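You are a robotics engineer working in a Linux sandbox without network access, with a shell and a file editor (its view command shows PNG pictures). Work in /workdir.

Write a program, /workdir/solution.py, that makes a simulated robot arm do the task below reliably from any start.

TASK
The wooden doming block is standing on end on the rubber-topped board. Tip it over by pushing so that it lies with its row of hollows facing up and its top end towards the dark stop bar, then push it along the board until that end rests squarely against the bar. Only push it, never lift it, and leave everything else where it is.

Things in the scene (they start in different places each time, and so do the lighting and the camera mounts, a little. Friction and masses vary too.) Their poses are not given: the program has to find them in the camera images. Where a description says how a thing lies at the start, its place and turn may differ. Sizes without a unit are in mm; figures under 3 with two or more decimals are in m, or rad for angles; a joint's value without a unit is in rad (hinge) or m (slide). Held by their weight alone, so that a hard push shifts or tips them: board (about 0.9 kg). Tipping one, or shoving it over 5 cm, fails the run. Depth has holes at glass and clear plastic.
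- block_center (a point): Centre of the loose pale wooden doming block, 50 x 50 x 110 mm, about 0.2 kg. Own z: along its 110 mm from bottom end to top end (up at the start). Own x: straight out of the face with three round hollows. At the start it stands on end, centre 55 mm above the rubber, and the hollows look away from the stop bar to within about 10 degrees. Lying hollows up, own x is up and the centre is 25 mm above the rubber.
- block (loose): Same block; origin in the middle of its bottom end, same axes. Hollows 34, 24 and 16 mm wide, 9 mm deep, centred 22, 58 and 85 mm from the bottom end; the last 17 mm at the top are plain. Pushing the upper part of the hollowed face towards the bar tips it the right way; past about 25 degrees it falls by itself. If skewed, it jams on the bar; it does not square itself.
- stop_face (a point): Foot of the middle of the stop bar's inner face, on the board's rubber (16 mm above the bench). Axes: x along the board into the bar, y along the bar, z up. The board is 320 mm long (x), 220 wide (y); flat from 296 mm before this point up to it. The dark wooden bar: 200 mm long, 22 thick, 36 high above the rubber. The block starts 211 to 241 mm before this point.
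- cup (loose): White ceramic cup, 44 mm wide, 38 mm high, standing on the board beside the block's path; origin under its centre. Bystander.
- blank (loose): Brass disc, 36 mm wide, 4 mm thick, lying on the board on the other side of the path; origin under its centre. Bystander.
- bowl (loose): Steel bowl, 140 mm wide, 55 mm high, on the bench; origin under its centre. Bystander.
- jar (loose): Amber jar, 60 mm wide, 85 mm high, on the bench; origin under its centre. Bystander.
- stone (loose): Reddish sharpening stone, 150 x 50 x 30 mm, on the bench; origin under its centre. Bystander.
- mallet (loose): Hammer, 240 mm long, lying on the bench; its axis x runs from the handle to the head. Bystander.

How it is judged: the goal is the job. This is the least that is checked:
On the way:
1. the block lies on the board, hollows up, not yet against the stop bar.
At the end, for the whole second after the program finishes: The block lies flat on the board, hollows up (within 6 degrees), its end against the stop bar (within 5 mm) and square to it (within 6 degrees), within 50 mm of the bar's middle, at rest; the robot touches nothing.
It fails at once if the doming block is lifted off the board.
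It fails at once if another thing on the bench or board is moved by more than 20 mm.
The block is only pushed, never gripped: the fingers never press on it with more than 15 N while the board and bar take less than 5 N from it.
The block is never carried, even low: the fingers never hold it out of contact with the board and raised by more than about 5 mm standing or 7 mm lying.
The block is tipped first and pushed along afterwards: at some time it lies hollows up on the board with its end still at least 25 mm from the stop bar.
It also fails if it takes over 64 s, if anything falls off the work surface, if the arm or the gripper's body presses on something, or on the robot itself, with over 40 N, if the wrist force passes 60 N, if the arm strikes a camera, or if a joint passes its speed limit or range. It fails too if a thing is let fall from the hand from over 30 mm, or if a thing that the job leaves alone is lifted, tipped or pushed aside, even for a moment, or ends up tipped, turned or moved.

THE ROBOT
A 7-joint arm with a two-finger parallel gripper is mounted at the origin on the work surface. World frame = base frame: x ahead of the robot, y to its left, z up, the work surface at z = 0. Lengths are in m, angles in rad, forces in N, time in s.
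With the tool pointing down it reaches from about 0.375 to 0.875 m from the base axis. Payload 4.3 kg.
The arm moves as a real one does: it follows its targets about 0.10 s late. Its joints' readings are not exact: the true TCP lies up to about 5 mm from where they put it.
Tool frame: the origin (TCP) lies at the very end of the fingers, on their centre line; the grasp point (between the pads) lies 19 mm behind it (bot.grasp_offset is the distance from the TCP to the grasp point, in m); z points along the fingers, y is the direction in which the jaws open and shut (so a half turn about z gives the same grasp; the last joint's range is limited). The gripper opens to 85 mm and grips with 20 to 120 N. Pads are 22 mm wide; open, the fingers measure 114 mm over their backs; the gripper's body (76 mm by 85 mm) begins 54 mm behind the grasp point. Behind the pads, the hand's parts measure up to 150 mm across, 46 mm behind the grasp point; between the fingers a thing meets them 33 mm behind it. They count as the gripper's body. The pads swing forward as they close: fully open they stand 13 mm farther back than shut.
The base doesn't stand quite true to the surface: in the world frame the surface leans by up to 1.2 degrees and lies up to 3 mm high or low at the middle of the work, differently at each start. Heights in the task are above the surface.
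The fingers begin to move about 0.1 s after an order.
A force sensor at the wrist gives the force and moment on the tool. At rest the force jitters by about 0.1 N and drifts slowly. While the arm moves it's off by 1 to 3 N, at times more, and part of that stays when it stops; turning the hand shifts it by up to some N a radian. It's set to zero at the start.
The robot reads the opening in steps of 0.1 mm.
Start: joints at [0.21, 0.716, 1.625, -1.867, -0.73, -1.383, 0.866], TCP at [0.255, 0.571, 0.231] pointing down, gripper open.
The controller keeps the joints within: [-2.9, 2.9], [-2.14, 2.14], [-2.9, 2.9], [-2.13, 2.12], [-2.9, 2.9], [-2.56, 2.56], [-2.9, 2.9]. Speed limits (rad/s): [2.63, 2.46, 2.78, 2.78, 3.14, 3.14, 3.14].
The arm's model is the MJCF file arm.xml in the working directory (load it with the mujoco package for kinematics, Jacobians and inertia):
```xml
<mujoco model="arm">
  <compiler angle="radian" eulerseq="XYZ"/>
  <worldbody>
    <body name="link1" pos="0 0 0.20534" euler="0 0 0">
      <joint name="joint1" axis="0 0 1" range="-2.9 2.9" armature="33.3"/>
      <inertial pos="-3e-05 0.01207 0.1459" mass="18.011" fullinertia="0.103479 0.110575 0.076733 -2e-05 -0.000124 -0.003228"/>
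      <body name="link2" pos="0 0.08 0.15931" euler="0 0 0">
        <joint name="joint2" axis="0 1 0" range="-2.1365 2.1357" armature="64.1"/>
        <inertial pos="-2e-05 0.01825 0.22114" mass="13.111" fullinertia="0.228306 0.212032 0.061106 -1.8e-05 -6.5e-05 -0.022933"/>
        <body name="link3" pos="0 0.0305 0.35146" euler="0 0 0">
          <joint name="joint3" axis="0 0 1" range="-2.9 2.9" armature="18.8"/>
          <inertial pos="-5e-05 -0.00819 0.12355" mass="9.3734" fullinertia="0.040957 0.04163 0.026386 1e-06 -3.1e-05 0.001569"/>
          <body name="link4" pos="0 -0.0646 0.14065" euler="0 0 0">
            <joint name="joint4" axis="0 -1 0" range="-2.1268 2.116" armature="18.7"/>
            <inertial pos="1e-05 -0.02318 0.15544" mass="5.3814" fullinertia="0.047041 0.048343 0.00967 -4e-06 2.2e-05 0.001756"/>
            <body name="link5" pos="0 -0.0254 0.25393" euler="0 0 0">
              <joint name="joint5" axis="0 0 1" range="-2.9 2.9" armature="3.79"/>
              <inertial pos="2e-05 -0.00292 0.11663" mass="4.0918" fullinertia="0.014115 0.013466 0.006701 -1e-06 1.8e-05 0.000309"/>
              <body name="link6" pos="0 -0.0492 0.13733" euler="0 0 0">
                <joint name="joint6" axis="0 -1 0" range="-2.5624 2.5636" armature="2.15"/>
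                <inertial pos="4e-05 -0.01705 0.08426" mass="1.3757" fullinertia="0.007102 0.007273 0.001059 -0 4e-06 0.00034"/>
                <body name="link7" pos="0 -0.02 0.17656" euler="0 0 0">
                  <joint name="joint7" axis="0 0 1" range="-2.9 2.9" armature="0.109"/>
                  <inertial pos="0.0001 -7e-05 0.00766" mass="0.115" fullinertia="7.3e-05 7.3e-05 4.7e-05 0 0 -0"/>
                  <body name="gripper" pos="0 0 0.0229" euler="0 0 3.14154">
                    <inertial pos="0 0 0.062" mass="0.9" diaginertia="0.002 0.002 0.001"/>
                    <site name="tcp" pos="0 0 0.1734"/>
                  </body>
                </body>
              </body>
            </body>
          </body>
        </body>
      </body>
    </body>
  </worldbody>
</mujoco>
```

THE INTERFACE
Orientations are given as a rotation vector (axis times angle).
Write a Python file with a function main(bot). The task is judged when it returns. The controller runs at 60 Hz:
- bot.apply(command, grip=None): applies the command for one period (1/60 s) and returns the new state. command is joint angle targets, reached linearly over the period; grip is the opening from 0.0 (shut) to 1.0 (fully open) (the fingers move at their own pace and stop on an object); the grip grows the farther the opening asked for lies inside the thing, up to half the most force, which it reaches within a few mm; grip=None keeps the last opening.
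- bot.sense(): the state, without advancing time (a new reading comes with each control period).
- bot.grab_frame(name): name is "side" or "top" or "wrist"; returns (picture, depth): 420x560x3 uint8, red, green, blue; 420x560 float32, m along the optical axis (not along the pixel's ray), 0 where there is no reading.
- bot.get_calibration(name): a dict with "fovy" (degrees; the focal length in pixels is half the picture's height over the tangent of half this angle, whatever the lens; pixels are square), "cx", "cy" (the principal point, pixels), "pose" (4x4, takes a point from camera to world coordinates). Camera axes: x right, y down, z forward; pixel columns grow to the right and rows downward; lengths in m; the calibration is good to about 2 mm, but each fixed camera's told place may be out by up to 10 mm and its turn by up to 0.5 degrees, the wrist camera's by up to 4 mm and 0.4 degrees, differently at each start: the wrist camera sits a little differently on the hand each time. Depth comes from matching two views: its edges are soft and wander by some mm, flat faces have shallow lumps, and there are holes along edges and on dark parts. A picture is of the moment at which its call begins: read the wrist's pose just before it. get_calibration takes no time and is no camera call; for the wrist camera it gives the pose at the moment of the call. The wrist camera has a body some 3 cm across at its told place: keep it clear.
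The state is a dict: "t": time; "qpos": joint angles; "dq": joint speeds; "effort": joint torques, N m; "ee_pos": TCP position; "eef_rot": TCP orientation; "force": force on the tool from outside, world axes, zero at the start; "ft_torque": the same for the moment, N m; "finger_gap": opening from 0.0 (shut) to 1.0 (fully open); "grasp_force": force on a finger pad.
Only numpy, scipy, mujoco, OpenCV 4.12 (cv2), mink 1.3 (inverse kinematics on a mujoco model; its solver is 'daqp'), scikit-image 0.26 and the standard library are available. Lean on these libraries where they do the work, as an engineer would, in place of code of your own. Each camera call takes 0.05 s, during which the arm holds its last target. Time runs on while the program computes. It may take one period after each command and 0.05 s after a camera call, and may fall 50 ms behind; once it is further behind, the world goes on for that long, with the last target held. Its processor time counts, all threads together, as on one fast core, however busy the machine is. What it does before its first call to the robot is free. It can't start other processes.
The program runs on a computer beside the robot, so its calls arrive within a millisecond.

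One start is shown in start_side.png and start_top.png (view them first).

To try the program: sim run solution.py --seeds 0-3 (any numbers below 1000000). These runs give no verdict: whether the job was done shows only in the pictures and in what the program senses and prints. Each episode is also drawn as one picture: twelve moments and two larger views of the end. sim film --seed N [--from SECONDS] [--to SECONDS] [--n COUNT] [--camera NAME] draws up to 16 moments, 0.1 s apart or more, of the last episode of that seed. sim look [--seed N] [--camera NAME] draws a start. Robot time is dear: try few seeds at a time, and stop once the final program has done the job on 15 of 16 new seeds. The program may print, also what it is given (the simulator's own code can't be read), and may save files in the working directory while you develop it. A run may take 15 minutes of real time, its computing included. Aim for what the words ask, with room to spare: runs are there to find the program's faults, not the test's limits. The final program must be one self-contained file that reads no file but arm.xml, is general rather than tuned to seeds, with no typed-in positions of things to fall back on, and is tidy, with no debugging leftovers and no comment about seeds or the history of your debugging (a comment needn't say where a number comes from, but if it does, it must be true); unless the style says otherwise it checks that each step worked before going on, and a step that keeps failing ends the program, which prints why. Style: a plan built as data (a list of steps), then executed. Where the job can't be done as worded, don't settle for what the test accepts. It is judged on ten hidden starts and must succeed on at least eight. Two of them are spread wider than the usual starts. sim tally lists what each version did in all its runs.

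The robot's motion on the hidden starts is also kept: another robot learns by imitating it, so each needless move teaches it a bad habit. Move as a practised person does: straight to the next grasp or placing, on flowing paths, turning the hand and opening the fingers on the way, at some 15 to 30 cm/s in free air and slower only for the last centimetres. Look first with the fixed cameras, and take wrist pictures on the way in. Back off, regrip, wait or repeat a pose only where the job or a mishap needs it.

View /workdir/start_side.png

View /workdir/start_top.png

```bash
cd /workdir; ls -la; sim --help; sim run --help; sim look --help; nproc; python -V
```

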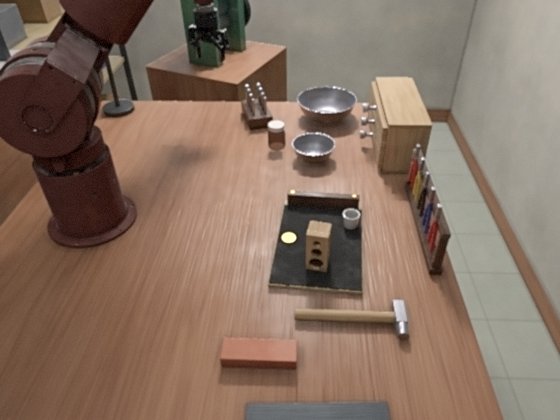

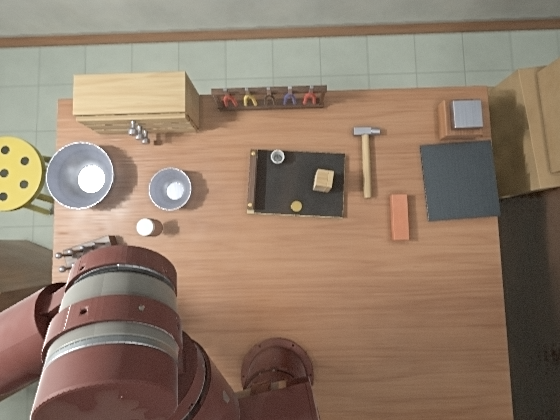

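```text
total 616
drwxr-xr-x  3 agent agent   4096 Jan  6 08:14 .
drwxr-xr-x 23 root  root    4096 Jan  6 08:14 ..
-rw-r--r--  1 agent agent   2430 Jan  1  1970 arm.xml
drwxr-xr-x  2 agent agent   4096 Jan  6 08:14 pics
-rw-r--r--  1 agent agent 301934 Jan  1  1970 start_side.png
-rw-r--r--  1 agent agent 311146 Jan  1  1970 start_top.png
usage: sim [-h] {run,look,film,tally} ...

positional arguments:
  {run,look,film,tally}

options:
  -h, --help            show this help message and exit
usage: sim run [-h] [--seeds SEEDS] [--film] program

positional arguments:
  program

options:
  -h, --help     show this help message and exit
  --seeds SEEDS
  --film
usage: sim look [-h] [--seed SEED] [--camera CAMERA]

options:
  -h, --help       show this help message and exit
  --seed SEED
  --camera CAMERA
4
Python 3.13.15
```

```bash
cd /workdir; for s in 1 2 3 4 5 6; do sim look --seed $s --camera top; done; sim look --seed 1 --camera wrist; sim look --seed 1;  ls pics; sim tally; sim film --help
```

```text
picture: /workdir/pics/look_1.png
picture: /workdir/pics/look_2.png
picture: /workdir/pics/look_3.png
picture: /workdir/pics/look_4.png
picture: /workdir/pics/look_5.png
picture: /workdir/pics/look_6.png
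picture: /workdir/pics/look_7.png
picture: /workdir/pics/look_8.png
look_1.png
look_2.png
look_3.png
look_4.png
look_5.png
look_6.png
look_7.png
look_8.png
no runs yet
usage: sim film [-h] [--seed SEED] [--from START] [--to STOP] [--n N]
                [--camera CAMERA]

options:
  -h, --help       show this help message and exit
  --seed SEED
  --from START
  --to STOP
  --n N
  --camera CAMERA
```

```bash
cd /workdir; python -c "
import cv2,numpy as np
I=[cv2.imread(f'pics/look_{i}.png') for i in range(1,9)]
print([i.shape for i in I])
cv2.imwrite('m.png',np.vstack([np.hstack(I[:3]),np.hstack(I[3:6])]))
"
```

View /workdir/m.png

View /workdir/pics/look_7.png

```text
[(420, 560, 3), (420, 560, 3), (420, 560, 3), (420, 560, 3), (420, 560, 3), (420, 560, 3), (420, 560, 3), (420, 560, 3)]
```

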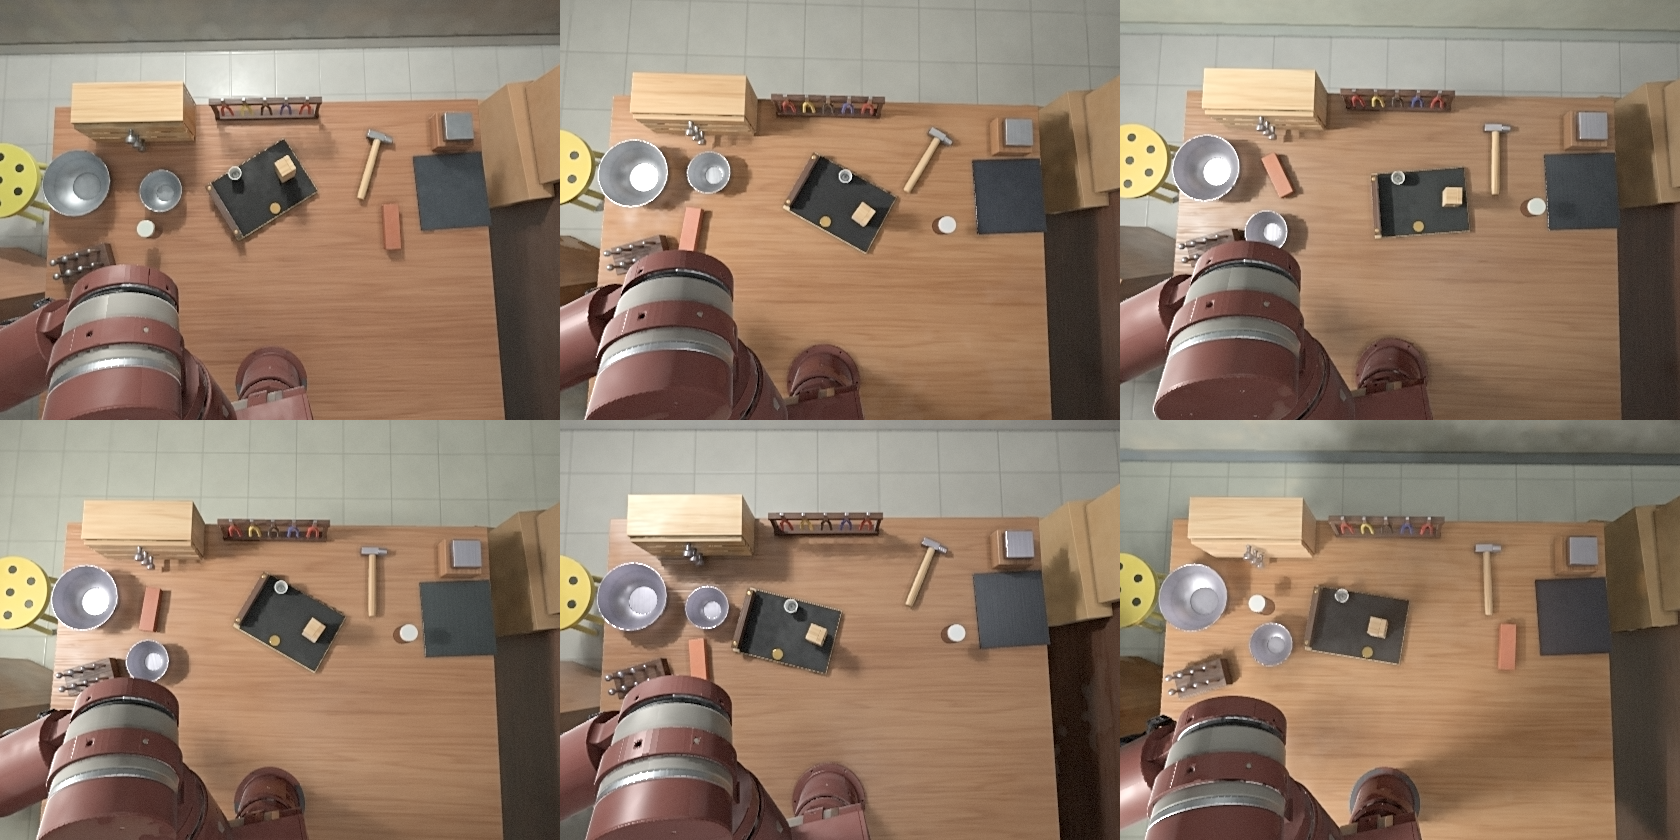

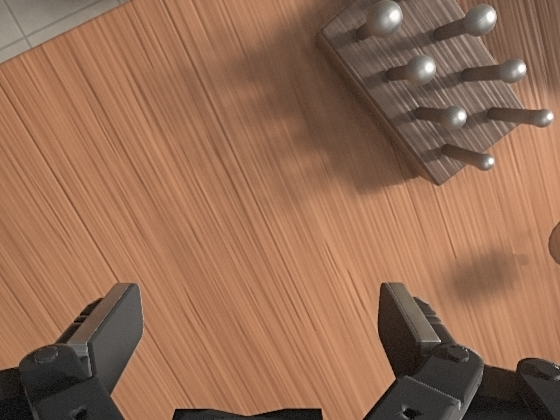

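```bash
cd /workdir; mkdir -p d; cat > cap.py <<'E'
import pickle,glob,time,numpy as np
def main(bot):
    o={'s':bot.sense()}
    for n in ('top','side','wrist'):
        c=bot.get_calibration(n); o[n]=(c,)+tuple(bot.grab_frame(n)); print(n,c)
    print(o['s'],bot.grasp_offset)
    pickle.dump(o,open('d/start_%d.pkl'%len(glob.glob('d/start_*')),'wb'))
E
time sim run cap.py --seeds 1-3; ls d pics
```

```text
seed 1: ran (1.45 s)
  peaks (forces smoothed over 0.04 s; joint_speed as a share of its limit): {'wrist_N': 0.02, 'joint_speed': 0.0}
  printed:
    top {'fovy': 60.252099720720494, 'cx': 281.40130825492514, 'cy': 209.98719290911131, 'pose': array([[-2.03375374e-02, -9.95406389e-01,  9.35548288e-02,
             4.39306044e-01],
           [-9.99788788e-01,  2.05252774e-02,  1.04484605e-03,
            -3.44594119e-02],
           [-2.96028525e-03, -9.35138193e-02, -9.95613581e-01,
             1.22812498e+00],
           [ 0.00000000e+00,  0.00000000e+00,  0.00000000e+00,
             1.00000000e+00]])}
    side {'fovy': 49.86747245583297, 'cx': 285.41294781441485, 'cy': 210.35766002872188, 'pose': array([[ 0.99899167, -0.01973254, -0.04032699,  0.60306629],
           [ 0.01927881, -0.62265897,  0.7822558 , -0.93494236],
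           [-0.04054586, -0.78224448, -0.62165071,  0.77909576],
           [ 0.        ,  0.        ,  0.        ,  1.        ]])}
    wrist {'fovy': 55.23595014267313, 'cx': 277.35628034472865, 'cy': 208.20255478557684, 'pose': array([[ 9.13483234e-01, -3.89584281e-01, -1.17356167e-01,
             2.88613854e-01],
           [-4.06876129e-01, -8.74345014e-01, -2.64523369e-01,
             6.36660916e-01],
           [ 4.44366920e-04,  2.89387086e-01, -9.57212054e-01,
             3.73239943e-01],
           [ 0.00000000e+00,  0.00000000e+00,  0.00000000e+00,
             1.00000000e+00]])}
    {'t': 0.0, 'qpos': array([ 0.20961381,  0.71620716,  1.62431899, -1.86708599, -0.72985941,
           -1.38329792,  0.86589957]), 'dq': array([-2.28230055e-03,  6.67135660e-05,  2.86414764e-03,  1.68496259e-03,
            1.22385691e-03,  2.79881683e-03,  1.22288702e-03]), 'effort': array([-1.45283721e+00, -8.60391496e+01,  2.59293739e+01,  2.96346815e+01,
           -1.71017706e+00, -1.68386858e-02,  2.20048279e-02]), 'ee_pos': array([0.25466395, 0.57052802, 0.23090983]), 'eef_rot': array([ 2.63539356e+00,  1.70978203e+00, -1.17919629e-03]), 'force': array([0., 0., 0.]), 'ft_torque': array([ 0.00648992, -0.01484863,  0.00439312]), 'grasp_force': 0.0, 'finger_gap': 0.999718969555035} 0.0187
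seed 2: ran (1.45 s)
  peaks (forces smoothed over 0.04 s; joint_speed as a share of its limit): {'wrist_N': 0.04, 'joint_speed': 0.0}
  printed:
    top {'fovy': 60.252099720720494, 'cx': 281.40130825492514, 'cy': 209.98719290911131, 'pose': array([[ 0.01141479, -0.99377425,  0.11082614,  0.42939696],
           [-0.99986815, -0.01262381, -0.01021356, -0.03841034],
           [ 0.01154902, -0.11069494, -0.99378733,  1.23675616],
           [ 0.        ,  0.        ,  0.        ,  1.        ]])}
    side {'fovy': 49.86747245583297, 'cx': 285.41294781441485, 'cy': 210.35766002872188, 'pose': array([[ 0.999494  ,  0.02989759, -0.01085718,  0.58552706],
           [ 0.02725015, -0.62878854,  0.77709871, -0.94129367],
           [ 0.01640651, -0.77700136, -0.62928509,  0.78905477],
           [ 0.        ,  0.        ,  0.        ,  1.        ]])}
    wrist {'fovy': 55.23595014267313, 'cx': 277.35628034472865, 'cy': 208.20255478557684, 'pose': array([[ 9.13477463e-01, -3.89593067e-01, -1.17371914e-01,
             2.88620050e-01],
           [-4.06889096e-01, -8.74339734e-01, -2.64520874e-01,
             6.36661602e-01],
           [ 4.32570649e-04,  2.89391209e-01, -9.57210813e-01,
             3.73234019e-01],
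           [ 0.00000000e+00,  0.00000000e+00,  0.00000000e+00,
             1.00000000e+00]])}
    {'t': 0.0, 'qpos': array([ 0.20960893,  0.71622065,  1.62431502, -1.8670783 , -0.72986295,
           -1.38329591,  0.86590045]), 'dq': array([ 0.00166715,  0.00081832,  0.00134269, -0.00193944,  0.00123237,
            0.0006696 ,  0.00043967]), 'effort': array([-7.84735576e-01, -8.79011412e+01,  2.63905737e+01,  2.89073413e+01,
           -1.63634357e+00, -3.95944127e-02, -3.91625860e-03]), 'ee_pos': array([0.25466844, 0.57052951, 0.23090635]), 'eef_rot': array([ 2.63541276e+00,  1.70976988e+00, -1.19196944e-03]), 'force': array([0., 0., 0.]), 'ft_torque': array([ 0.00163446,  0.0085271 , -0.00464418]), 'grasp_force': 0.0, 'finger_gap': 0.999718969555035} 0.0187
seed 3: ran (1.45 s)
  peaks (forces smoothed over 0.04 s; joint_speed as a share of its limit): {'wrist_N': 0.04, 'joint_speed': 0.0}
  printed:
    top {'fovy': 60.252099720720494, 'cx': 281.40130825492514, 'cy': 209.98719290911131, 'pose': array([[ 0.02368777, -0.99510654,  0.09592633,  0.42288573],
           [-0.99965497, -0.02248757,  0.01357365, -0.04409252],
           [-0.01135007, -0.09621476, -0.99529588,  1.23085788],
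           [ 0.        ,  0.        ,  0.        ,  1.        ]])}
    side {'fovy': 49.86747245583297, 'cx': 285.41294781441485, 'cy': 210.35766002872188, 'pose': array([[ 0.99902228,  0.0433193 , -0.0088269 ,  0.55517035],
           [ 0.03364111, -0.61535523,  0.78753173, -0.92674564],
           [ 0.02868364, -0.78705869, -0.61621089,  0.75849144],
           [ 0.        ,  0.        ,  0.        ,  1.        ]])}
    wrist {'fovy': 55.23595014267313, 'cx': 277.35628034472865, 'cy': 208.20255478557684, 'pose': array([[ 9.13467598e-01, -3.89612899e-01, -1.17382861e-01,
             2.88637161e-01],
           [-4.06911245e-01, -8.74328448e-01, -2.64524107e-01,
             6.36653619e-01],
           [ 4.30829377e-04,  2.89398607e-01, -9.57208578e-01,
             3.73231619e-01],
           [ 0.00000000e+00,  0.00000000e+00,  0.00000000e+00,
             1.00000000e+00]])}
    {'t': 0.0, 'qpos': array([ 0.20958827,  0.71622748,  1.624308  , -1.86707698, -0.72986042,
           -1.38330055,  0.86590091]), 'dq': array([ 2.67207652e-04,  1.29808594e-03, -3.16523026e-04, -9.71334288e-04,
            1.24770176e-04, -1.63754401e-03,  4.78232540e-05]), 'effort': array([ 1.27470946e+00, -1.16987823e+02,  2.69932026e+01,  2.86984559e+01,
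           -1.60355637e+00,  2.61522675e-02,  2.70107133e-02]), 'ee_pos': array([0.25468203, 0.57052052, 0.23090224]), 'eef_rot': array([ 2.63543213e+00,  1.70973051e+00, -1.20893394e-03]), 'force': array([0., 0., 0.]), 'ft_torque': array([-0.00431932, -0.00600464, -0.00918214]), 'grasp_force': 0.0, 'finger_gap': 0.999718969555035} 0.0187
3 run
d:
start_0.pkl
start_1.pkl
start_2.pkl

pics:
look_1.png
look_2.png
look_3.png
look_4.png
look_5.png
look_6.png
look_7.png
look_8.png

real	0m3.942s
user	0m0.017s
sys	0m0.013s
```

```bash
cd /workdir; cat > v.py <<'E'
import pickle,numpy as np,cv2
def cloud(c,d):
    f=210/np.tan(np.radians(c['fovy'])/2)
    v,u=np.mgrid[:420,:560]
    P=np.stack([(u-c['cx'])/f*d,(v-c['cy'])/f*d,d],-1)
    return P@c['pose'][:3,:3].T+c['pose'][:3,3]
if __name__=='__main__':
  rows=[]
  for i in range(3):
    o=pickle.load(open(f'd/start_{i}.pkl','rb'))
    r=[]
    for n,(a,b) in (('top',(120,180)),('side',(160,230))):
        c,im,d=o[n]; P=cloud(c,d)
        h=cv2.applyColorMap(np.clip((P[...,2]+.02)/.16*255,0,255).astype('u1'),cv2.COLORMAP_TURBO); h[d==0]=0
        for x in (im[...,::-1],h):
            r.append(cv2.resize(x[a:a+150,b:b+180],None,fx=2.7,fy=2.7,interpolation=cv2.INTER_NEAREST))
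    rows.append(np.hstack(r))
  cv2.imwrite('m.png',np.vstack(rows))
E
python v.py
```

View /workdir/m.png

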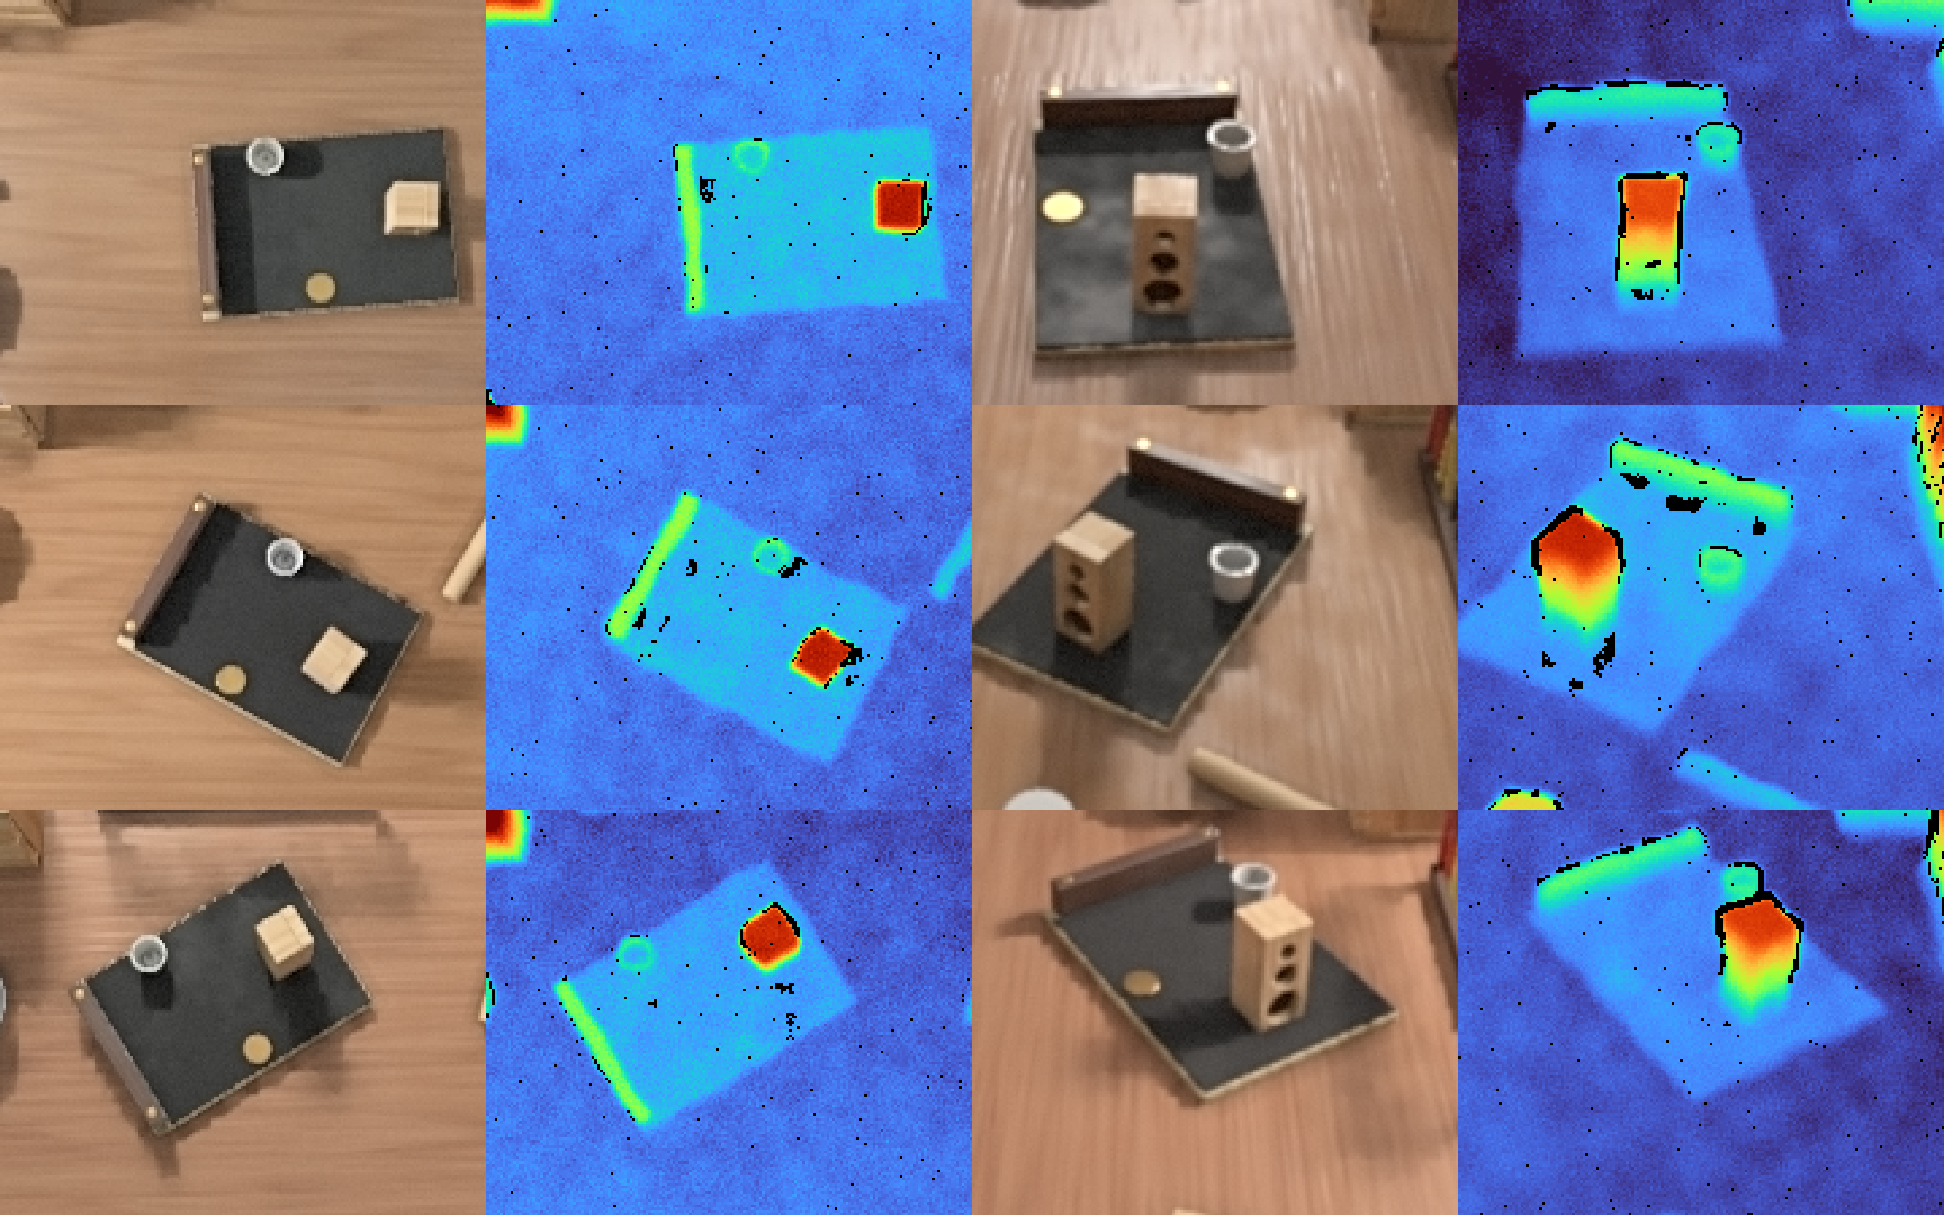

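```bash
cd /workdir; cat > k.py <<'E'
import mujoco,mink,numpy as np,time
from scipy.spatial.transform import Rotation as R
m=mujoco.MjModel.from_xml_path('arm.xml')
q0=np.array([0.21, 0.716, 1.625, -1.867, -0.73, -1.383, 0.866])
np.set_printoptions(precision=2,suppress=True,linewidth=160)
def rot(y,t): return R.from_euler('ZYX',[y,-t,np.pi]).as_matrix()
for goal in [(0.62,-0.1,90),(0.72,-0.12,130),(0.48,-0.12,50),(0.5,-0.2,130),(0.72,-0.2,50),(.6,.05,130)]:
    c=mink.Configuration(m); c.update(q0)
    ft=mink.FrameTask('tcp','site',1,0.5,lm_damping=0); 
    a=np.array([.255,.571,.231,np.radians(66),0]); b=np.array([goal[0],goal[1],.2,np.radians(goal[2]),.35]); e=b.copy(); e[2]=.03
    Q=[];t0=time.time()
    for p in list(np.linspace(a,b,180))+list(np.linspace(b,e,60)):
        ft.set_target(mink.SE3.from_rotation_and_translation(mink.SO3.from_matrix(rot(p[3],p[4])),p[:3]))
        for _ in range(2): c.integrate_inplace(mink.solve_ik(c,[ft],1/60,'daqp',damping=1e-6),1/60)
        Q.append(c.q.copy())
    Q=np.array(Q)
    print(goal,Q[-1],'max',abs(Q).max(0),'v',abs(np.diff(Q[2:],axis=0)).max(0)*60,(time.time()-t0)/240)
    print('   ',[c.data.xpos[i] for i in (4,5,6,7)])
c.update(q0);print([c.data.xpos[i] for i in (4,5,6,7)])
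E
python k.py
python - <<'E'
import pickle,numpy as np,cv2
from v import cloud
o=pickle.load(open('/workdir/d/start_2.pkl','rb'))
c,im,d=o['top'];P=cloud(c,d)[d>0]
import numpy as np
H=np.full((500,700),-.02);i=((1.0-P[:,0])/.002).astype(int);j=((.7-P[:,1])/.002).astype(int);k=(i>=0)&(i<500)&(j>=0)&(j<700)
np.maximum.at(H,(i[k],j[k]),P[k,2]);H=cv2.dilate(H,np.ones((2,2)))
cv2.imwrite('/workdir/m.png',cv2.resize(cv2.applyColorMap(np.clip((H)/.25*255,0,255).astype('u1'),cv2.COLORMAP_TURBO),None,fx=2,fy=2))
for nm,(x0,x1,y0,y1) in dict(rack=(.76,.9,-.15,.15),drawers=(.7,.9,.25,.55),punch=(.33,.48,.45,.7)).items():
    k=(P[:,0]>x0)&(P[:,0]<x1)&(P[:,1]>y0)&(P[:,1]<y1)&(P[:,2]>.04)&(P[:,2]<.3);print(nm,P[k].min(0),P[k].max(0))
E
```

View /workdir/m.png

```text
(0.62, -0.1, 90) [-0.71  0.83  0.67 -1.66 -0.18 -0.85 -1.65] max [0.77 0.83 1.83 2.13 0.73 1.38 1.65] v [0.85 3.85 3.37 0.67 2.65 3.75 3.59] 0.0005484690268834432
    [array([ 0.34, -0.21,  0.67]), array([ 0.52, -0.19,  0.49]), array([ 0.62, -0.21,  0.39]), array([ 0.62, -0.17,  0.21])]
(0.72, -0.12, 130) [-0.75  1.22  1.24 -1.15 -0.79 -1.57 -1.98] max [0.84 1.22 1.86 2.13 0.79 1.8  1.98] v [0.86 3.98 3.4  1.59 2.67 3.93 3.95] 0.0005486369132995606
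    [array([ 0.42, -0.26,  0.48]), array([ 0.66, -0.2 ,  0.42]), array([ 0.8 , -0.2 ,  0.39]), array([ 0.76, -0.17,  0.21])]
(0.48, -0.12, 50) [-0.44  0.68  0.01 -1.98  0.73 -0.51 -1.95] max [0.61 0.72 1.8  2.13 0.73 1.38 1.95] v [1.28 4.25 3.97 0.7  3.06 4.01 3.77] 0.0005510548750559489
    [array([ 0.3 , -0.09,  0.75]), array([ 0.4 , -0.16,  0.52]), array([ 0.41, -0.21,  0.39]), array([ 0.44, -0.17,  0.21])]
(0.5, -0.2, 130) [-0.59  0.84  0.3  -1.57 -0.06 -1.06 -2.58] max [0.61 0.84 1.83 2.13 0.73 1.38 2.58] v [1.2  5.89 5.48 0.78 4.19 5.52 5.7 ] 0.0005540341138839721
    [array([ 0.34, -0.17,  0.68]), array([ 0.51, -0.22,  0.49]), array([ 0.59, -0.28,  0.38]), array([ 0.54, -0.25,  0.21])]
(0.72, -0.2, 50) [-0.78  0.9   0.68 -1.53 -0.28 -0.73 -1.02] max [0.83 0.9  1.81 2.13 0.73 1.38 1.02] v [0.93 4.04 3.85 0.78 2.88 3.85 3.79] 0.0005163679520289103
    [array([ 0.34, -0.24,  0.64]), array([ 0.53, -0.24,  0.48]), array([ 0.64, -0.28,  0.39]), array([ 0.68, -0.25,  0.21])]
(0.6, 0.05, 130) [-0.71  0.97  1.14 -1.74 -0.6  -1.13 -1.67] max [0.78 0.97 1.86 2.13 0.73 1.38 1.71] v [0.68 3.26 2.83 0.6  2.24 3.26 3.29] 0.0005440940459569295
    [array([ 0.39, -0.22,  0.59]), array([ 0.56, -0.08,  0.46]), array([ 0.67, -0.03,  0.39]), array([ 0.64, -0.  ,  0.21])]
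[array([0.34, 0.19, 0.69]), array([0.25, 0.42, 0.63]), array([0.24, 0.56, 0.6 ]), array([0.25, 0.57, 0.43])]
rack [ 0.87309342 -0.14990214  0.04009116] [0.89957497 0.14878453 0.16353789]
drawers [0.70241287 0.25463837 0.04002984] [0.89991354 0.54993308 0.17386151]
punch [0.33087645 0.45495738 0.04007183] [0.45769011 0.69878899 0.28039944]
```

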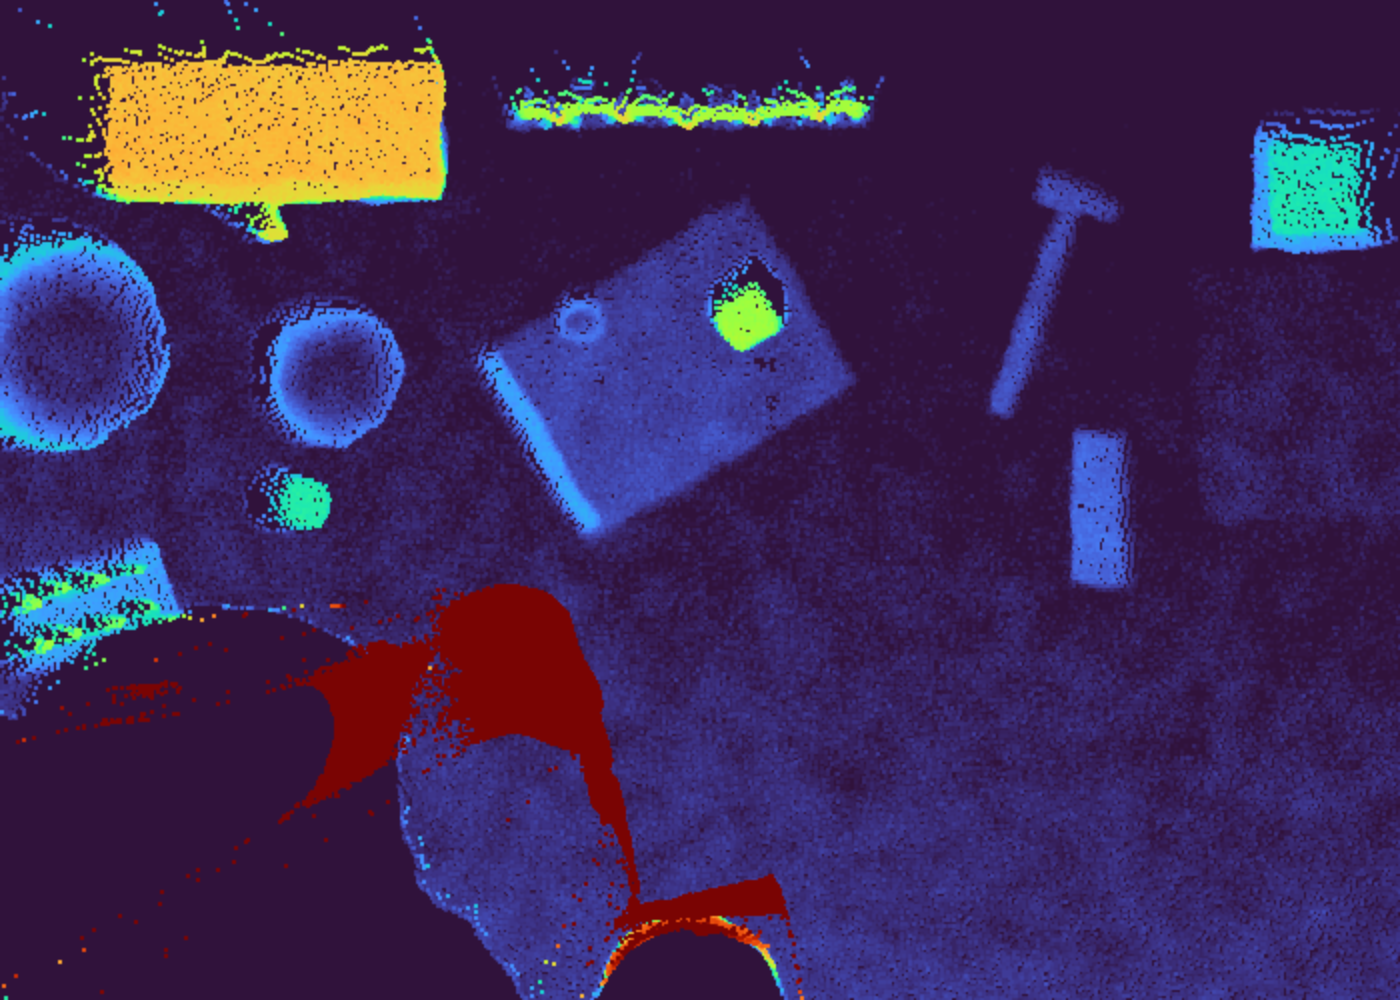

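```bash
cd /workdir; cat > solution.py <<'E'
"""Tip the doming block onto its back and push it squarely against the stop bar.

The hand leans back with its fingers a little apart, so that the leading edges of
the two fingertips make a short straight pusher. That pusher tips the block, then
steers it like a barrow until the wrist feels the bar.

Poses are in the board frame: origin at the foot of the middle of the bar's inner
face, x into the bar, z up from the rubber. A hand pose is the position of the
middle of the pusher followed by yaw, pitch and roll away from pointing down.
"""
from collections import Counter, deque
from dataclasses import dataclass
from typing import Callable

import cv2
import mink
import mujoco
import numpy as np
from scipy.interpolate import BPoly, CubicHermiteSpline
from scipy.optimize import least_squares
from scipy.spatial.transform import Rotation

PERIOD = 1 / 60

# The things (m).
BLOCK_WIDTH, BLOCK_LENGTH = 0.050, 0.110
RUBBER_SIZE, RUBBER_HEIGHT = (0.296, 0.220), 0.016
BAR_THICKNESS, BAR_LENGTH, BAR_HEIGHT = 0.022, 0.200, 0.036

# The hand.
PAD_HALF_WIDTH = 0.011
OPENING = 0.026 / 0.085        # fingertips straddle the small hollow and fit on the end face
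LEAN = np.radians(20)          # only the fingertips touch, and the camera sees ahead
JOINT_SPEED = 1.8              # rad/s

# The motion (m, m/s, m/s^2).
TIP_HEIGHT = 0.101             # middle of the plain strip above the hollows
TIP_ANGLE = np.radians(36)     # well past the block's balance
PUSH_HEIGHT = 0.020
STEER_AHEAD = 0.095            # from the pushed end to the point that does not slip sideways
CREEP_ZONE = 0.006             # the bar is felt for from this far before its expected place
OVERRUN = 0.012                # and up to this far beyond it
FREE_SPEED, NEAR_SPEED, PUSH_SPEED, TOUCH_SPEED, CREEP_SPEED = 0.29, 0.16, 0.07, 0.04, 0.010
ACCELERATION = 0.6
BAR_FORCE = 2.5                # N above the sliding force
CRASH_FORCE = 20.0             # N

# What counts as done.
MAX_GAP, MAX_SKEW, MAX_OFFSET = 0.003, np.radians(3.5), 0.047
MAX_TRIES = 3


class StepFailed(Exception):
    """A step's check did not pass."""


class Abort(Exception):
    """It is not safe to go on."""


# ---------------------------------------------------------------- geometry

def turn(yaw):
    return np.array([[np.cos(yaw), -np.sin(yaw)], [np.sin(yaw), np.cos(yaw)]])


def transform(matrix, points):
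    return points @ matrix[:3, :3].T + matrix[:3, 3]


@dataclass
class Footprint:
    """A rectangle seen from above; its own x points along yaw."""
    centre: np.ndarray
    yaw: float

    def local(self, xy):
        return (xy - self.centre) @ turn(self.yaw)

    def hand_pose(self, ahead, height):
        """The pusher square to the rectangle, on its centre line."""
        return np.r_[self.centre + ahead * turn(self.yaw)[:, 0], height, self.yaw, -LEAN, 0.0]


def bezier(*controls):
    return BPoly(np.array(controls)[:, None], [0, 1])(np.linspace(0, 1, 120))


def moved(pose, dx=0.0, dy=0.0, dz=0.0):
    return pose + [dx, dy, dz, 0, 0, 0]


def schedule(legs, start_speed, end_speed):
    """One pose per control period along legs of (path, top speed), slowing for bends."""
    path = np.vstack([poses for poses, _ in legs])
    speed = np.concatenate([np.broadcast_to(top, len(poses)) for poses, top in legs])
    keep = np.r_[True, np.linalg.norm(np.diff(path[:, :3], axis=0), axis=1) > 1e-7]
    path, speed = path[keep], speed[keep]
    steps = np.diff(path[:, :3], axis=0)
    lengths = np.linalg.norm(steps, axis=1)
    bends = np.linalg.norm(np.diff(steps / lengths[:, None], axis=0), axis=1) / lengths[1:]
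    speed[1:-1] = np.minimum(speed[1:-1], np.sqrt(2 * ACCELERATION / (bends + 1e-9)))
    speed[0], speed[-1] = start_speed, end_speed
    gain = 2 * ACCELERATION * np.r_[0, np.cumsum(lengths)]
    squared = np.minimum.accumulate(speed ** 2 - gain) + gain
    squared = np.minimum.accumulate((squared + gain)[::-1])[::-1] - gain
    speed = np.sqrt(np.maximum(squared, 0))
    times = np.r_[0, np.cumsum(2 * lengths / (speed[1:] + speed[:-1]))]
    ticks = np.linspace(0, times[-1], int(np.ceil(times[-1] / PERIOD)) + 1)[1:]
    return np.column_stack([np.interp(ticks, times, column) for column in path.T])


# ---------------------------------------------------------------- vision

def grab_points(bot, camera, frame=np.eye(4)):
    """The camera's depth picture as points in the frame, NaN where there is no reading."""
    calibration = bot.get_calibration(camera)
    _, depth = bot.grab_frame(camera)
    height, width = depth.shape
    focal = height / 2 / np.tan(np.radians(calibration["fovy"]) / 2)
    depth = np.where(depth > 0, depth, np.nan)
    across = (np.arange(width) - calibration["cx"]) / focal
    down = (np.arange(height)[:, None] - calibration["cy"]) / focal
    points = np.dstack([across * depth, down * depth, depth])
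    return cv2.transform(points, (np.linalg.inv(frame) @ calibration["pose"])[:3])


def largest_patch(mask, what, thinnest=3):
    """The largest connected part of a mask, without specks and thin strands."""
    mask = cv2.medianBlur(mask.astype(np.uint8), 3)
    mask = cv2.morphologyEx(mask, cv2.MORPH_OPEN, np.ones((thinnest, thinnest), np.uint8))
    count, labels, stats, _ = cv2.connectedComponentsWithStats(mask)
    if count < 2:
        raise StepFailed(f"cannot see {what}")
    return labels == 1 + np.argmax(stats[1:, cv2.CC_STAT_AREA])


def fit_footprint(points, patch, size, what):
    """Fit a rectangle of known size to the outline of a patch; yaw is within 90 degrees of x."""
    contours, _ = cv2.findContours(patch.astype(np.uint8), cv2.RETR_EXTERNAL, cv2.CHAIN_APPROX_NONE)
    columns, rows = contours[0][:, 0].T
    inside = (rows > 2) & (rows < patch.shape[0] - 3) & (columns > 2) & (columns < patch.shape[1] - 3)
    outline = points[rows[inside], columns[inside], :2]
    outline = outline[np.isfinite(outline[:, 0])]
    if len(outline) < 20:
        raise StepFailed(f"too little of {what} is in view")
    centre, sides, angle = cv2.minAreaRect(outline.astype(np.float32))
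    period = np.pi / 2 if size[0] == size[1] else np.pi
    yaw = np.radians(angle) + (np.pi / 2 if sides[1] > sides[0] else 0)
    yaw = (yaw + period / 2) % period - period / 2

    def misfit(p):
        return (np.abs(Footprint(p[:2], p[2]).local(outline)) - np.divide(size, 2) + p[3]).max(axis=1)

    fit = least_squares(misfit, [*centre, yaw, 0.0], loss="cauchy", f_scale=0.002,
                        x_scale=[1, 1, 20, 1], max_nfev=20)
    if abs(fit.x[3]) > 0.009 or np.median(np.abs(fit.fun)) > 0.004:
        raise StepFailed(f"what was taken for {what} has the wrong shape")
    return Footprint(fit.x[:2], fit.x[2])


def find_bench(points):
    """A frame that lies in the bench top."""
    points = points[::4, ::4].reshape(-1, 3)
    reach = np.hypot(points[:, 0], points[:, 1])
    points = points[(reach > 0.25) & (reach < 0.9) & (np.abs(points[:, 2]) < 0.04)]
    design = np.column_stack([points[:, :2], np.ones(len(points))])
    plane = np.array([0, 0, np.median(points[:, 2])])
    for tolerance in (0.015, 0.010, 0.006, 0.005):
        near = np.abs(design @ plane - points[:, 2]) < tolerance
        plane = np.linalg.lstsq(design[near], points[near, 2], rcond=None)[0]
    frame = np.eye(4)
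    frame[:3, :3] = Rotation.from_rotvec([plane[1], -plane[0], 0]).as_matrix()
    frame[2, 3] = plane[2]
    return frame


def find_board(points):
    """The board frame, from a picture's points in the bench frame."""
    height = points[..., 2]
    patch = largest_patch(np.abs(height - RUBBER_HEIGHT) < 0.008, "the board", thinnest=7)
    rubber = fit_footprint(points, patch, RUBBER_SIZE, "the board")
    along, across = rubber.local(points[np.abs(height - RUBBER_HEIGHT - BAR_HEIGHT) < 0.010][:, :2]).T
    at_an_end = np.abs(np.abs(along) - (RUBBER_SIZE[0] + BAR_THICKNESS) / 2) < 0.025
    bar = along[at_an_end & (np.abs(across) < 0.4 * BAR_LENGTH)]
    if len(bar) < 40:
        raise StepFailed("cannot see the stop bar")
    middle = np.median(bar)
    yaw = rubber.yaw + (np.pi if middle < 0 else 0)
    frame = np.eye(4)
    frame[:2, :2] = turn(yaw)
    frame[:2, 3] = rubber.centre + (abs(middle) - BAR_THICKNESS / 2) * turn(yaw)[:, 0]
    frame[2, 3] = RUBBER_HEIGHT
    return frame


def find_block(points, standing):
    """The block's footprint and the height of its upper face."""
    length, height = (BLOCK_WIDTH, BLOCK_LENGTH) if standing else (BLOCK_LENGTH, BLOCK_WIDTH)
    what = "the standing block" if standing else "the lying block"
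    x, y, z = np.moveaxis(points, -1, 0)
    on_board = (x > -RUBBER_SIZE[0] - 0.02) & (x < 0.01) & (np.abs(y) < RUBBER_SIZE[1] / 2)
    rough = largest_patch(on_board & (np.abs(z - height) < (0.018 if standing else 0.008)), what)
    top = np.nanmedian(z[rough])
    patch = largest_patch(on_board & (np.abs(z - top) < 0.006), what)
    return fit_footprint(points, patch, (length, BLOCK_WIDTH), what), top


def find_bar(points, block):
    """The footprint of the bar's top, from the parts on either side of the block."""
    x, y, z = np.moveaxis(points, -1, 0)
    top = (np.abs(z - BAR_HEIGHT) < 0.005) & (np.abs(x - BAR_THICKNESS / 2) < 0.025)
    top &= (np.abs(y) < 0.45 * BAR_LENGTH) & (np.abs(y - block.centre[1]) > 0.7 * BLOCK_WIDTH)
    if top.sum() < 200:
        raise StepFailed("cannot see the stop bar")
    slope, middle = np.polyfit(y[top], x[top], 1)
    return Footprint(np.array([middle, 0.0]), -np.arctan(slope))


# ---------------------------------------------------------------- the arm

class Arm:
    """Streams hand poses, given in the board frame, to the robot."""

    POINT_DOWN = Rotation.from_euler("x", np.pi)
    PUSHER = np.array([PAD_HALF_WIDTH, 0.0, 0.0])

    def __init__(self, bot):
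        self.bot = bot
        model = mujoco.MjModel.from_xml_path("arm.xml")
        self.task = mink.FrameTask("tcp", "site", position_cost=1.0, orientation_cost=0.3)
        self.limits = [
            mink.ConfigurationLimit(model, min_distance_from_limits=0.06),
            mink.VelocityLimit(model, {model.joint(i).name: JOINT_SPEED for i in range(model.njnt)}),
        ]
        self.configuration = mink.Configuration(model)
        self.state = bot.sense()
        self.configuration.update(self.state["qpos"])
        self.frame = self.pose = None
        self.velocity = np.zeros(3)

    def set_frame(self, frame):
        """Take a new board frame and restate the commanded pose in it."""
        self.frame = frame
        tcp = np.linalg.inv(frame) @ self.configuration.get_transform_frame_to_world("tcp", "site").as_matrix()
        angles = (Rotation.from_matrix(tcp[:3, :3]) * self.POINT_DOWN).as_euler("ZYX")
        self.pose = np.r_[transform(tcp, self.PUSHER), angles]

    def forward_force(self):
        """How hard the hand pushes towards the bar."""
        return -self.state["force"] @ self.frame[:3, 0]

    def command(self, pose):
        tcp = np.eye(4)
        tcp[:3, :3] = (Rotation.from_euler("ZYX", pose[3:]) * self.POINT_DOWN).as_matrix()
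        tcp[:3, 3] = pose[:3] - tcp[:3, :3] @ self.PUSHER
        self.task.set_target(mink.SE3.from_matrix(self.frame @ tcp))
        rates = mink.solve_ik(self.configuration, [self.task], PERIOD, "daqp", damping=1e-5, limits=self.limits)
        self.configuration.integrate_inplace(rates, PERIOD)
        if np.linalg.norm(self.task.compute_error(self.configuration)[:3]) > 0.01:
            raise Abort("the arm cannot follow the path")
        self.state = self.bot.apply(self.configuration.q, OPENING)
        self.velocity = (pose[:3] - self.pose[:3]) / PERIOD
        self.pose = pose
        if np.linalg.norm(self.state["force"]) > CRASH_FORCE:
            raise Abort("the hand ran into something")

    def follow(self, legs, end_speed=0.0, until=lambda: False):
        """Run on from the present speed along the legs; True if `until` ended the move."""
        for pose in schedule(legs, np.linalg.norm(self.velocity), end_speed):
            self.command(pose)
            if until():
                return True
        return False

    def coasting(self, seconds):
        """Where the present velocity leads: a control point that avoids a kink in the path."""
        return moved(self.pose, *(seconds * self.velocity))


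# ---------------------------------------------------------------- the steps

class Job:
    """The steps of the task, and what has been seen so far."""

    def __init__(self, bot):
        self.bot = bot
        self.arm = Arm(bot)
        self.cameras = deque(["top", "side"])
        self.block = None
        self.felt_bar = False

    def wrist_points(self):
        return grab_points(self.bot, "wrist", self.arm.frame)

    def survey(self):
        """Find the board, the bar and the standing block with a fixed camera."""
        camera = self.cameras[0]
        self.cameras.rotate()
        points = grab_points(self.bot, camera)
        bench = find_bench(points)
        frame = bench @ find_board(transform(np.linalg.inv(bench), points))
        self.block, _ = find_block(transform(np.linalg.inv(frame), points), standing=True)
        self.arm.set_frame(frame)

    def reach(self):
        """Swing round the base and over the block, and start down behind it."""
        arm = self.arm
        behind = self.block.hand_pose(-BLOCK_WIDTH / 2 - 0.028, BLOCK_LENGTH + 0.040)
        above = self.block.hand_pose(-BLOCK_WIDTH / 2 - 0.010, BLOCK_LENGTH + 0.100)
        base = np.linalg.inv(arm.frame)[:2, 3]
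        outward = (arm.pose[:2] + behind[:2]) / 2 - base
        radius = max(np.linalg.norm(pose[:2] - base) for pose in (arm.pose, behind))
        bulge = (arm.pose + above) / 2
        bulge[:2] = base + 1.2 * radius * outward / np.linalg.norm(outward)
        arm.follow([(bezier(arm.pose, bulge, above, behind), FREE_SPEED)], end_speed=0.08)

    def sight_standing(self):
        """See the block from close by, which also takes out the fixed camera's error."""
        seen, top = find_block(self.wrist_points(), standing=True)
        correction = np.eye(4)
        correction[:3, 3] = *(seen.centre - self.block.centre), top - BLOCK_LENGTH
        self.arm.set_frame(self.arm.frame @ correction)
        self.block.yaw = seen.yaw

    def tip(self):
        """Carry the top of the block along its arc about the far bottom edge."""
        arm, block = self.arm, self.block
        arc = np.array([
            block.hand_pose(BLOCK_WIDTH / 2 - BLOCK_WIDTH * np.cos(a) + TIP_HEIGHT * np.sin(a),
                            BLOCK_WIDTH * np.sin(a) + TIP_HEIGHT * np.cos(a))
            for a in np.linspace(0, TIP_ANGLE, 60)])
        lead_in = block.hand_pose(-BLOCK_WIDTH / 2 - 0.032, TIP_HEIGHT - 0.008)
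        near = block.hand_pose(-BLOCK_WIDTH / 2 - 0.005, TIP_HEIGHT - 0.001)
        arm.follow([(bezier(arm.pose, arm.coasting(0.2), lead_in, near), NEAR_SPEED),
                    (np.linspace(near, arc[0], 10), TOUCH_SPEED),
                    (arc, np.linspace(TOUCH_SPEED, PUSH_SPEED, len(arc)))])

    def draw_back(self):
        """Start back towards the bottom end while the block falls and settles."""
        arm = self.arm
        back = self.block.hand_pose(BLOCK_WIDTH / 2 - 0.014, BLOCK_LENGTH - 0.008)
        over = self.block.hand_pose(BLOCK_WIDTH / 2 - 0.006, BLOCK_LENGTH + 0.004)
        arm.follow([(bezier(arm.pose, over, back), 0.06)], end_speed=0.06)

    def sight_lying(self):
        """See that the block lies along the board, and where."""
        self.block, _ = find_block(self.wrist_points(), standing=False)
        if abs(self.block.yaw) > np.radians(35):
            raise Abort("the block lies across the board")

    def push(self):
        """Come down behind the block and steer it square until the bar is felt."""
        arm, block = self.arm, self.block
        track = self.push_track()
        lead_in = block.hand_pose(-BLOCK_LENGTH / 2 - 0.032, PUSH_HEIGHT)
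        near = block.hand_pose(-BLOCK_LENGTH / 2 - 0.005, PUSH_HEIGHT)
        clear = block.hand_pose(-BLOCK_LENGTH / 2 - 0.025, BLOCK_WIDTH + 0.02)
        speeds = np.interp(np.linspace(0, 1, len(track)), [0, 0.2, 0.8, 1],
                           [TOUCH_SPEED, PUSH_SPEED, PUSH_SPEED, 2 * CREEP_SPEED])
        arm.follow([(bezier(arm.pose, arm.coasting(0.2), clear, lead_in, near), NEAR_SPEED),
                    (np.linspace(near, track[0], 10), TOUCH_SPEED),
                    (track, speeds)], end_speed=CREEP_SPEED)
        recent = deque([arm.forward_force()], maxlen=30)

        def bar_felt():
            recent.append(arm.forward_force())
            return recent[-1] - min(recent) > BAR_FORCE

        farthest = moved(arm.pose, dx=CREEP_ZONE + OVERRUN)
        self.felt_bar = arm.follow([(np.linspace(arm.pose, farthest, 40), CREEP_SPEED)], until=bar_felt)

    def push_track(self):
        """Pusher poses that bring the block square, and nearer the middle, just short of the bar."""
        block = self.block
        x0, y0 = block.hand_pose(STEER_AHEAD - BLOCK_LENGTH / 2, 0)[:2]
        run = max(STEER_AHEAD - BLOCK_LENGTH - CREEP_ZONE - x0, 0.002)
        slope = np.tan(block.yaw)
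        curve = CubicHermiteSpline([0, run], [y0, y0 + slope * run / 3], [slope, 0])
        along = np.linspace(0, run, 80)
        sidestep = np.clip(-curve(run), -0.08 * run, 0.08 * run) * along / run
        return np.array([Footprint(np.array([x0 + x, y]), yaw).hand_pose(-STEER_AHEAD, PUSH_HEIGHT)
                         for x, y, yaw in zip(along, curve(along) + sidestep, np.arctan(curve(along, 1)))])

    def withdraw(self):
        """Ease off the block and rise to where the camera sees the bar."""
        arm = self.arm
        arm.velocity = np.zeros(3)
        path = bezier(arm.pose, moved(arm.pose, dx=-0.015), moved(arm.pose, dx=-0.015, dz=0.04),
                      moved(arm.pose, dx=-0.005, dz=0.115))
        arm.follow([(path, NEAR_SPEED)])

    def inspect(self):
        """See that the block's end is squarely against the bar."""
        points = self.wrist_points()
        self.block, _ = find_block(points, standing=False)
        bar = find_bar(points, self.block)
        end, offset = bar.local(self.block.hand_pose(BLOCK_LENGTH / 2, 0)[:2])
        gap, skew = -end - BAR_THICKNESS / 2, self.block.yaw - bar.yaw
        report = f"gap {gap * 1000:.1f} mm, skew {np.degrees(skew):.1f} degrees, {offset * 1000:.0f} mm off the middle"
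        if not self.felt_bar or gap > MAX_GAP or abs(skew) > MAX_SKEW or abs(offset) > MAX_OFFSET:
            raise StepFailed(report)
        print(f"The block is against the bar: {report}.")


@dataclass
class Step:
    name: str
    action: Callable[[Job], None]
    retry_from: str = ""       # where to resume if the step fails; by default the step itself


PLAN = [
    Step("survey", Job.survey),
    Step("reach", Job.reach),
    Step("sight standing block", Job.sight_standing),
    Step("tip", Job.tip),
    Step("draw back", Job.draw_back),
    Step("sight lying block", Job.sight_lying),
    Step("push", Job.push),
    Step("withdraw", Job.withdraw),
    Step("inspect", Job.inspect),
]


def execute(plan, job):
    names = [step.name for step in plan]
    failures = Counter()
    index = 0
    while index < len(plan):
        step = plan[index]
        try:
            step.action(job)
            index += 1
        except StepFailed as reason:
            failures[step.name] += 1
            print(f"Step '{step.name}' failed: {reason}.")
            if failures[step.name] >= MAX_TRIES:
                raise Abort(f"step '{step.name}' keeps failing") from reason
            index = names.index(step.retry_from or step.name)


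def main(bot):
    try:
        execute(PLAN, Job(bot))
    except Abort as reason:
        print(f"Stopped: {reason}.")
E
cat > wrap.txt <<'E'

import pickle,os,time
_main=main
class Rec:
    def __init__(s,b): s.b=b; s.log=[]; s.fr=[]; s.ev=[]
    def __getattr__(s,k): return getattr(s.b,k)
    def apply(s,q,g=None):
        st=s.b.apply(q,g); s.log.append((np.array(q),st)); return st
    def grab_frame(s,n):
        c=s.b.get_calibration(n); t=s.b.sense()['t']; f=s.b.grab_frame(n); s.fr.append((n,t,c,f[0],f[1])); return f
def main(bot):
    r=Rec(bot)
    for st in PLAN:
        def mk(a,name):
            def f(job):
                try: return a(job)
                finally:
                    b=job.block; t=bot.sense()['t']
                    r.ev.append((name,t,job.arm.frame,None if b is None else (b.centre.copy(),b.yaw)))
                    if b is not None and name.split()[0] in('survey','sight','inspect','push'): print(f'{t:5.2f} {name}: block {np.round(b.centre*1000,1)} {np.degrees(b.yaw):.1f} frame {np.round(job.arm.frame[:3,3]*1000,1)} {np.degrees(np.arctan2(job.arm.frame[1,0],job.arm.frame[0,0])):.1f} hand {np.round(job.arm.pose[:3]*1000,1)}')
            return f
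        st.action=mk(st.action,st.name)
    try: _main(r)
    finally:
        nm='d/run_%d.pkl'%(time.time()*1000%1e8); print(nm)
        pickle.dump(dict(log=r.log,fr=r.fr,ev=r.ev),open(nm,'wb'))
E
cat > t1.py <<'E'
import pickle,numpy as np,time,glob
import solution as S
np.set_printoptions(precision=4,suppress=True)
class B:
    def __init__(s,o): s.o=o; s.Q=[]
    def sense(s): return s.o['s']
    def get_calibration(s,n): return s.o[n][0]
    def grab_frame(s,n): return s.o[n][1:]
    def apply(s,q,g): s.Q.append(q); return s.o['s']
for f in sorted(glob.glob('d/start_*')):
    o=pickle.load(open(f,'rb')); b=B(o); j=S.Job(b)
    for k in range(2):
        t=time.time()
        try:
            j.survey(); F=j.arm.frame; print(F[:3,3],np.degrees(np.arctan2(F[1,0],F[0,0])),F[:3,2],j.block.centre,np.degrees(j.block.yaw),time.time()-t)
        except S.StepFailed as e: print(e)
    j.survey()
    for st in (j.reach,j.tip,j.draw_back):
        n=len(b.Q); st(); print(st.__name__,(len(b.Q)-n)/60)
    j.block=S.Footprint(j.block.hand_pose(.08,0)[:2],j.block.yaw)
    for st in (j.push,j.withdraw):
        n=len(b.Q); st(); print(st.__name__,(len(b.Q)-n)/60)
    Q=np.array(b.Q); print(abs(Q).max(0),abs(np.diff(Q,axis=0)).max(0)*60)
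E
python t1.py
```

```text
[0.5563 0.0463 0.0208] 95.84077619961515 [-0.0194  0.0001  0.9998] [-0.2326 -0.0013] -3.9466163600508812 0.04738116264343262
[0.5617 0.0517 0.0033] 95.65317173140085 [-0.0219  0.0025  0.9998] [-0.2315 -0.0036] 0.8818428334907042 0.030565977096557617
reach 3.6333333333333333
tip 2.033333333333333
draw_back 0.6333333333333333
push 4.283333333333333
withdraw 1.0333333333333334
[1.3966 1.0815 1.842  2.0668 0.828  1.3847 1.3553] [0.6921 1.3941 1.2089 0.3543 0.9858 1.5089 1.7047]
[0.6551 0.0755 0.0206] 62.506381943141136 [-0.0077 -0.0147  0.9999] [-0.2203  0.0055] -7.71887647958264 0.03548026084899902
what was taken for the board has the wrong shape
reach 3.3666666666666667
tip 2.033333333333333
draw_back 0.6333333333333333
push 4.1
withdraw 1.0333333333333334
[1.0798 0.716  1.7827 2.0668 0.7411 1.3827 1.3563] [0.7268 1.6968 1.7184 0.2479 1.3022 1.8    1.8   ]
[0.5609 0.1493 0.0182] 121.26542995188318 [ 0.0186 -0.0051  0.9998] [-0.2272 -0.0003] 0.5823599900640098 0.022378206253051758
[0.5751 0.1283 0.0097] 121.49810137407243 [0.0198 0.0035 0.9998] [-0.2264 -0.0002] -1.5328146406727052 0.020997047424316406
reach 3.4166666666666665
tip 2.033333333333333
draw_back 0.6333333333333333
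push 4.183333333333334
withdraw 1.0333333333333334
[0.9417 1.4118 1.8574 1.8954 1.0488 1.8966 1.6055] [0.5395 0.2359 0.1845 0.4713 0.234  0.3674 0.9001]
```

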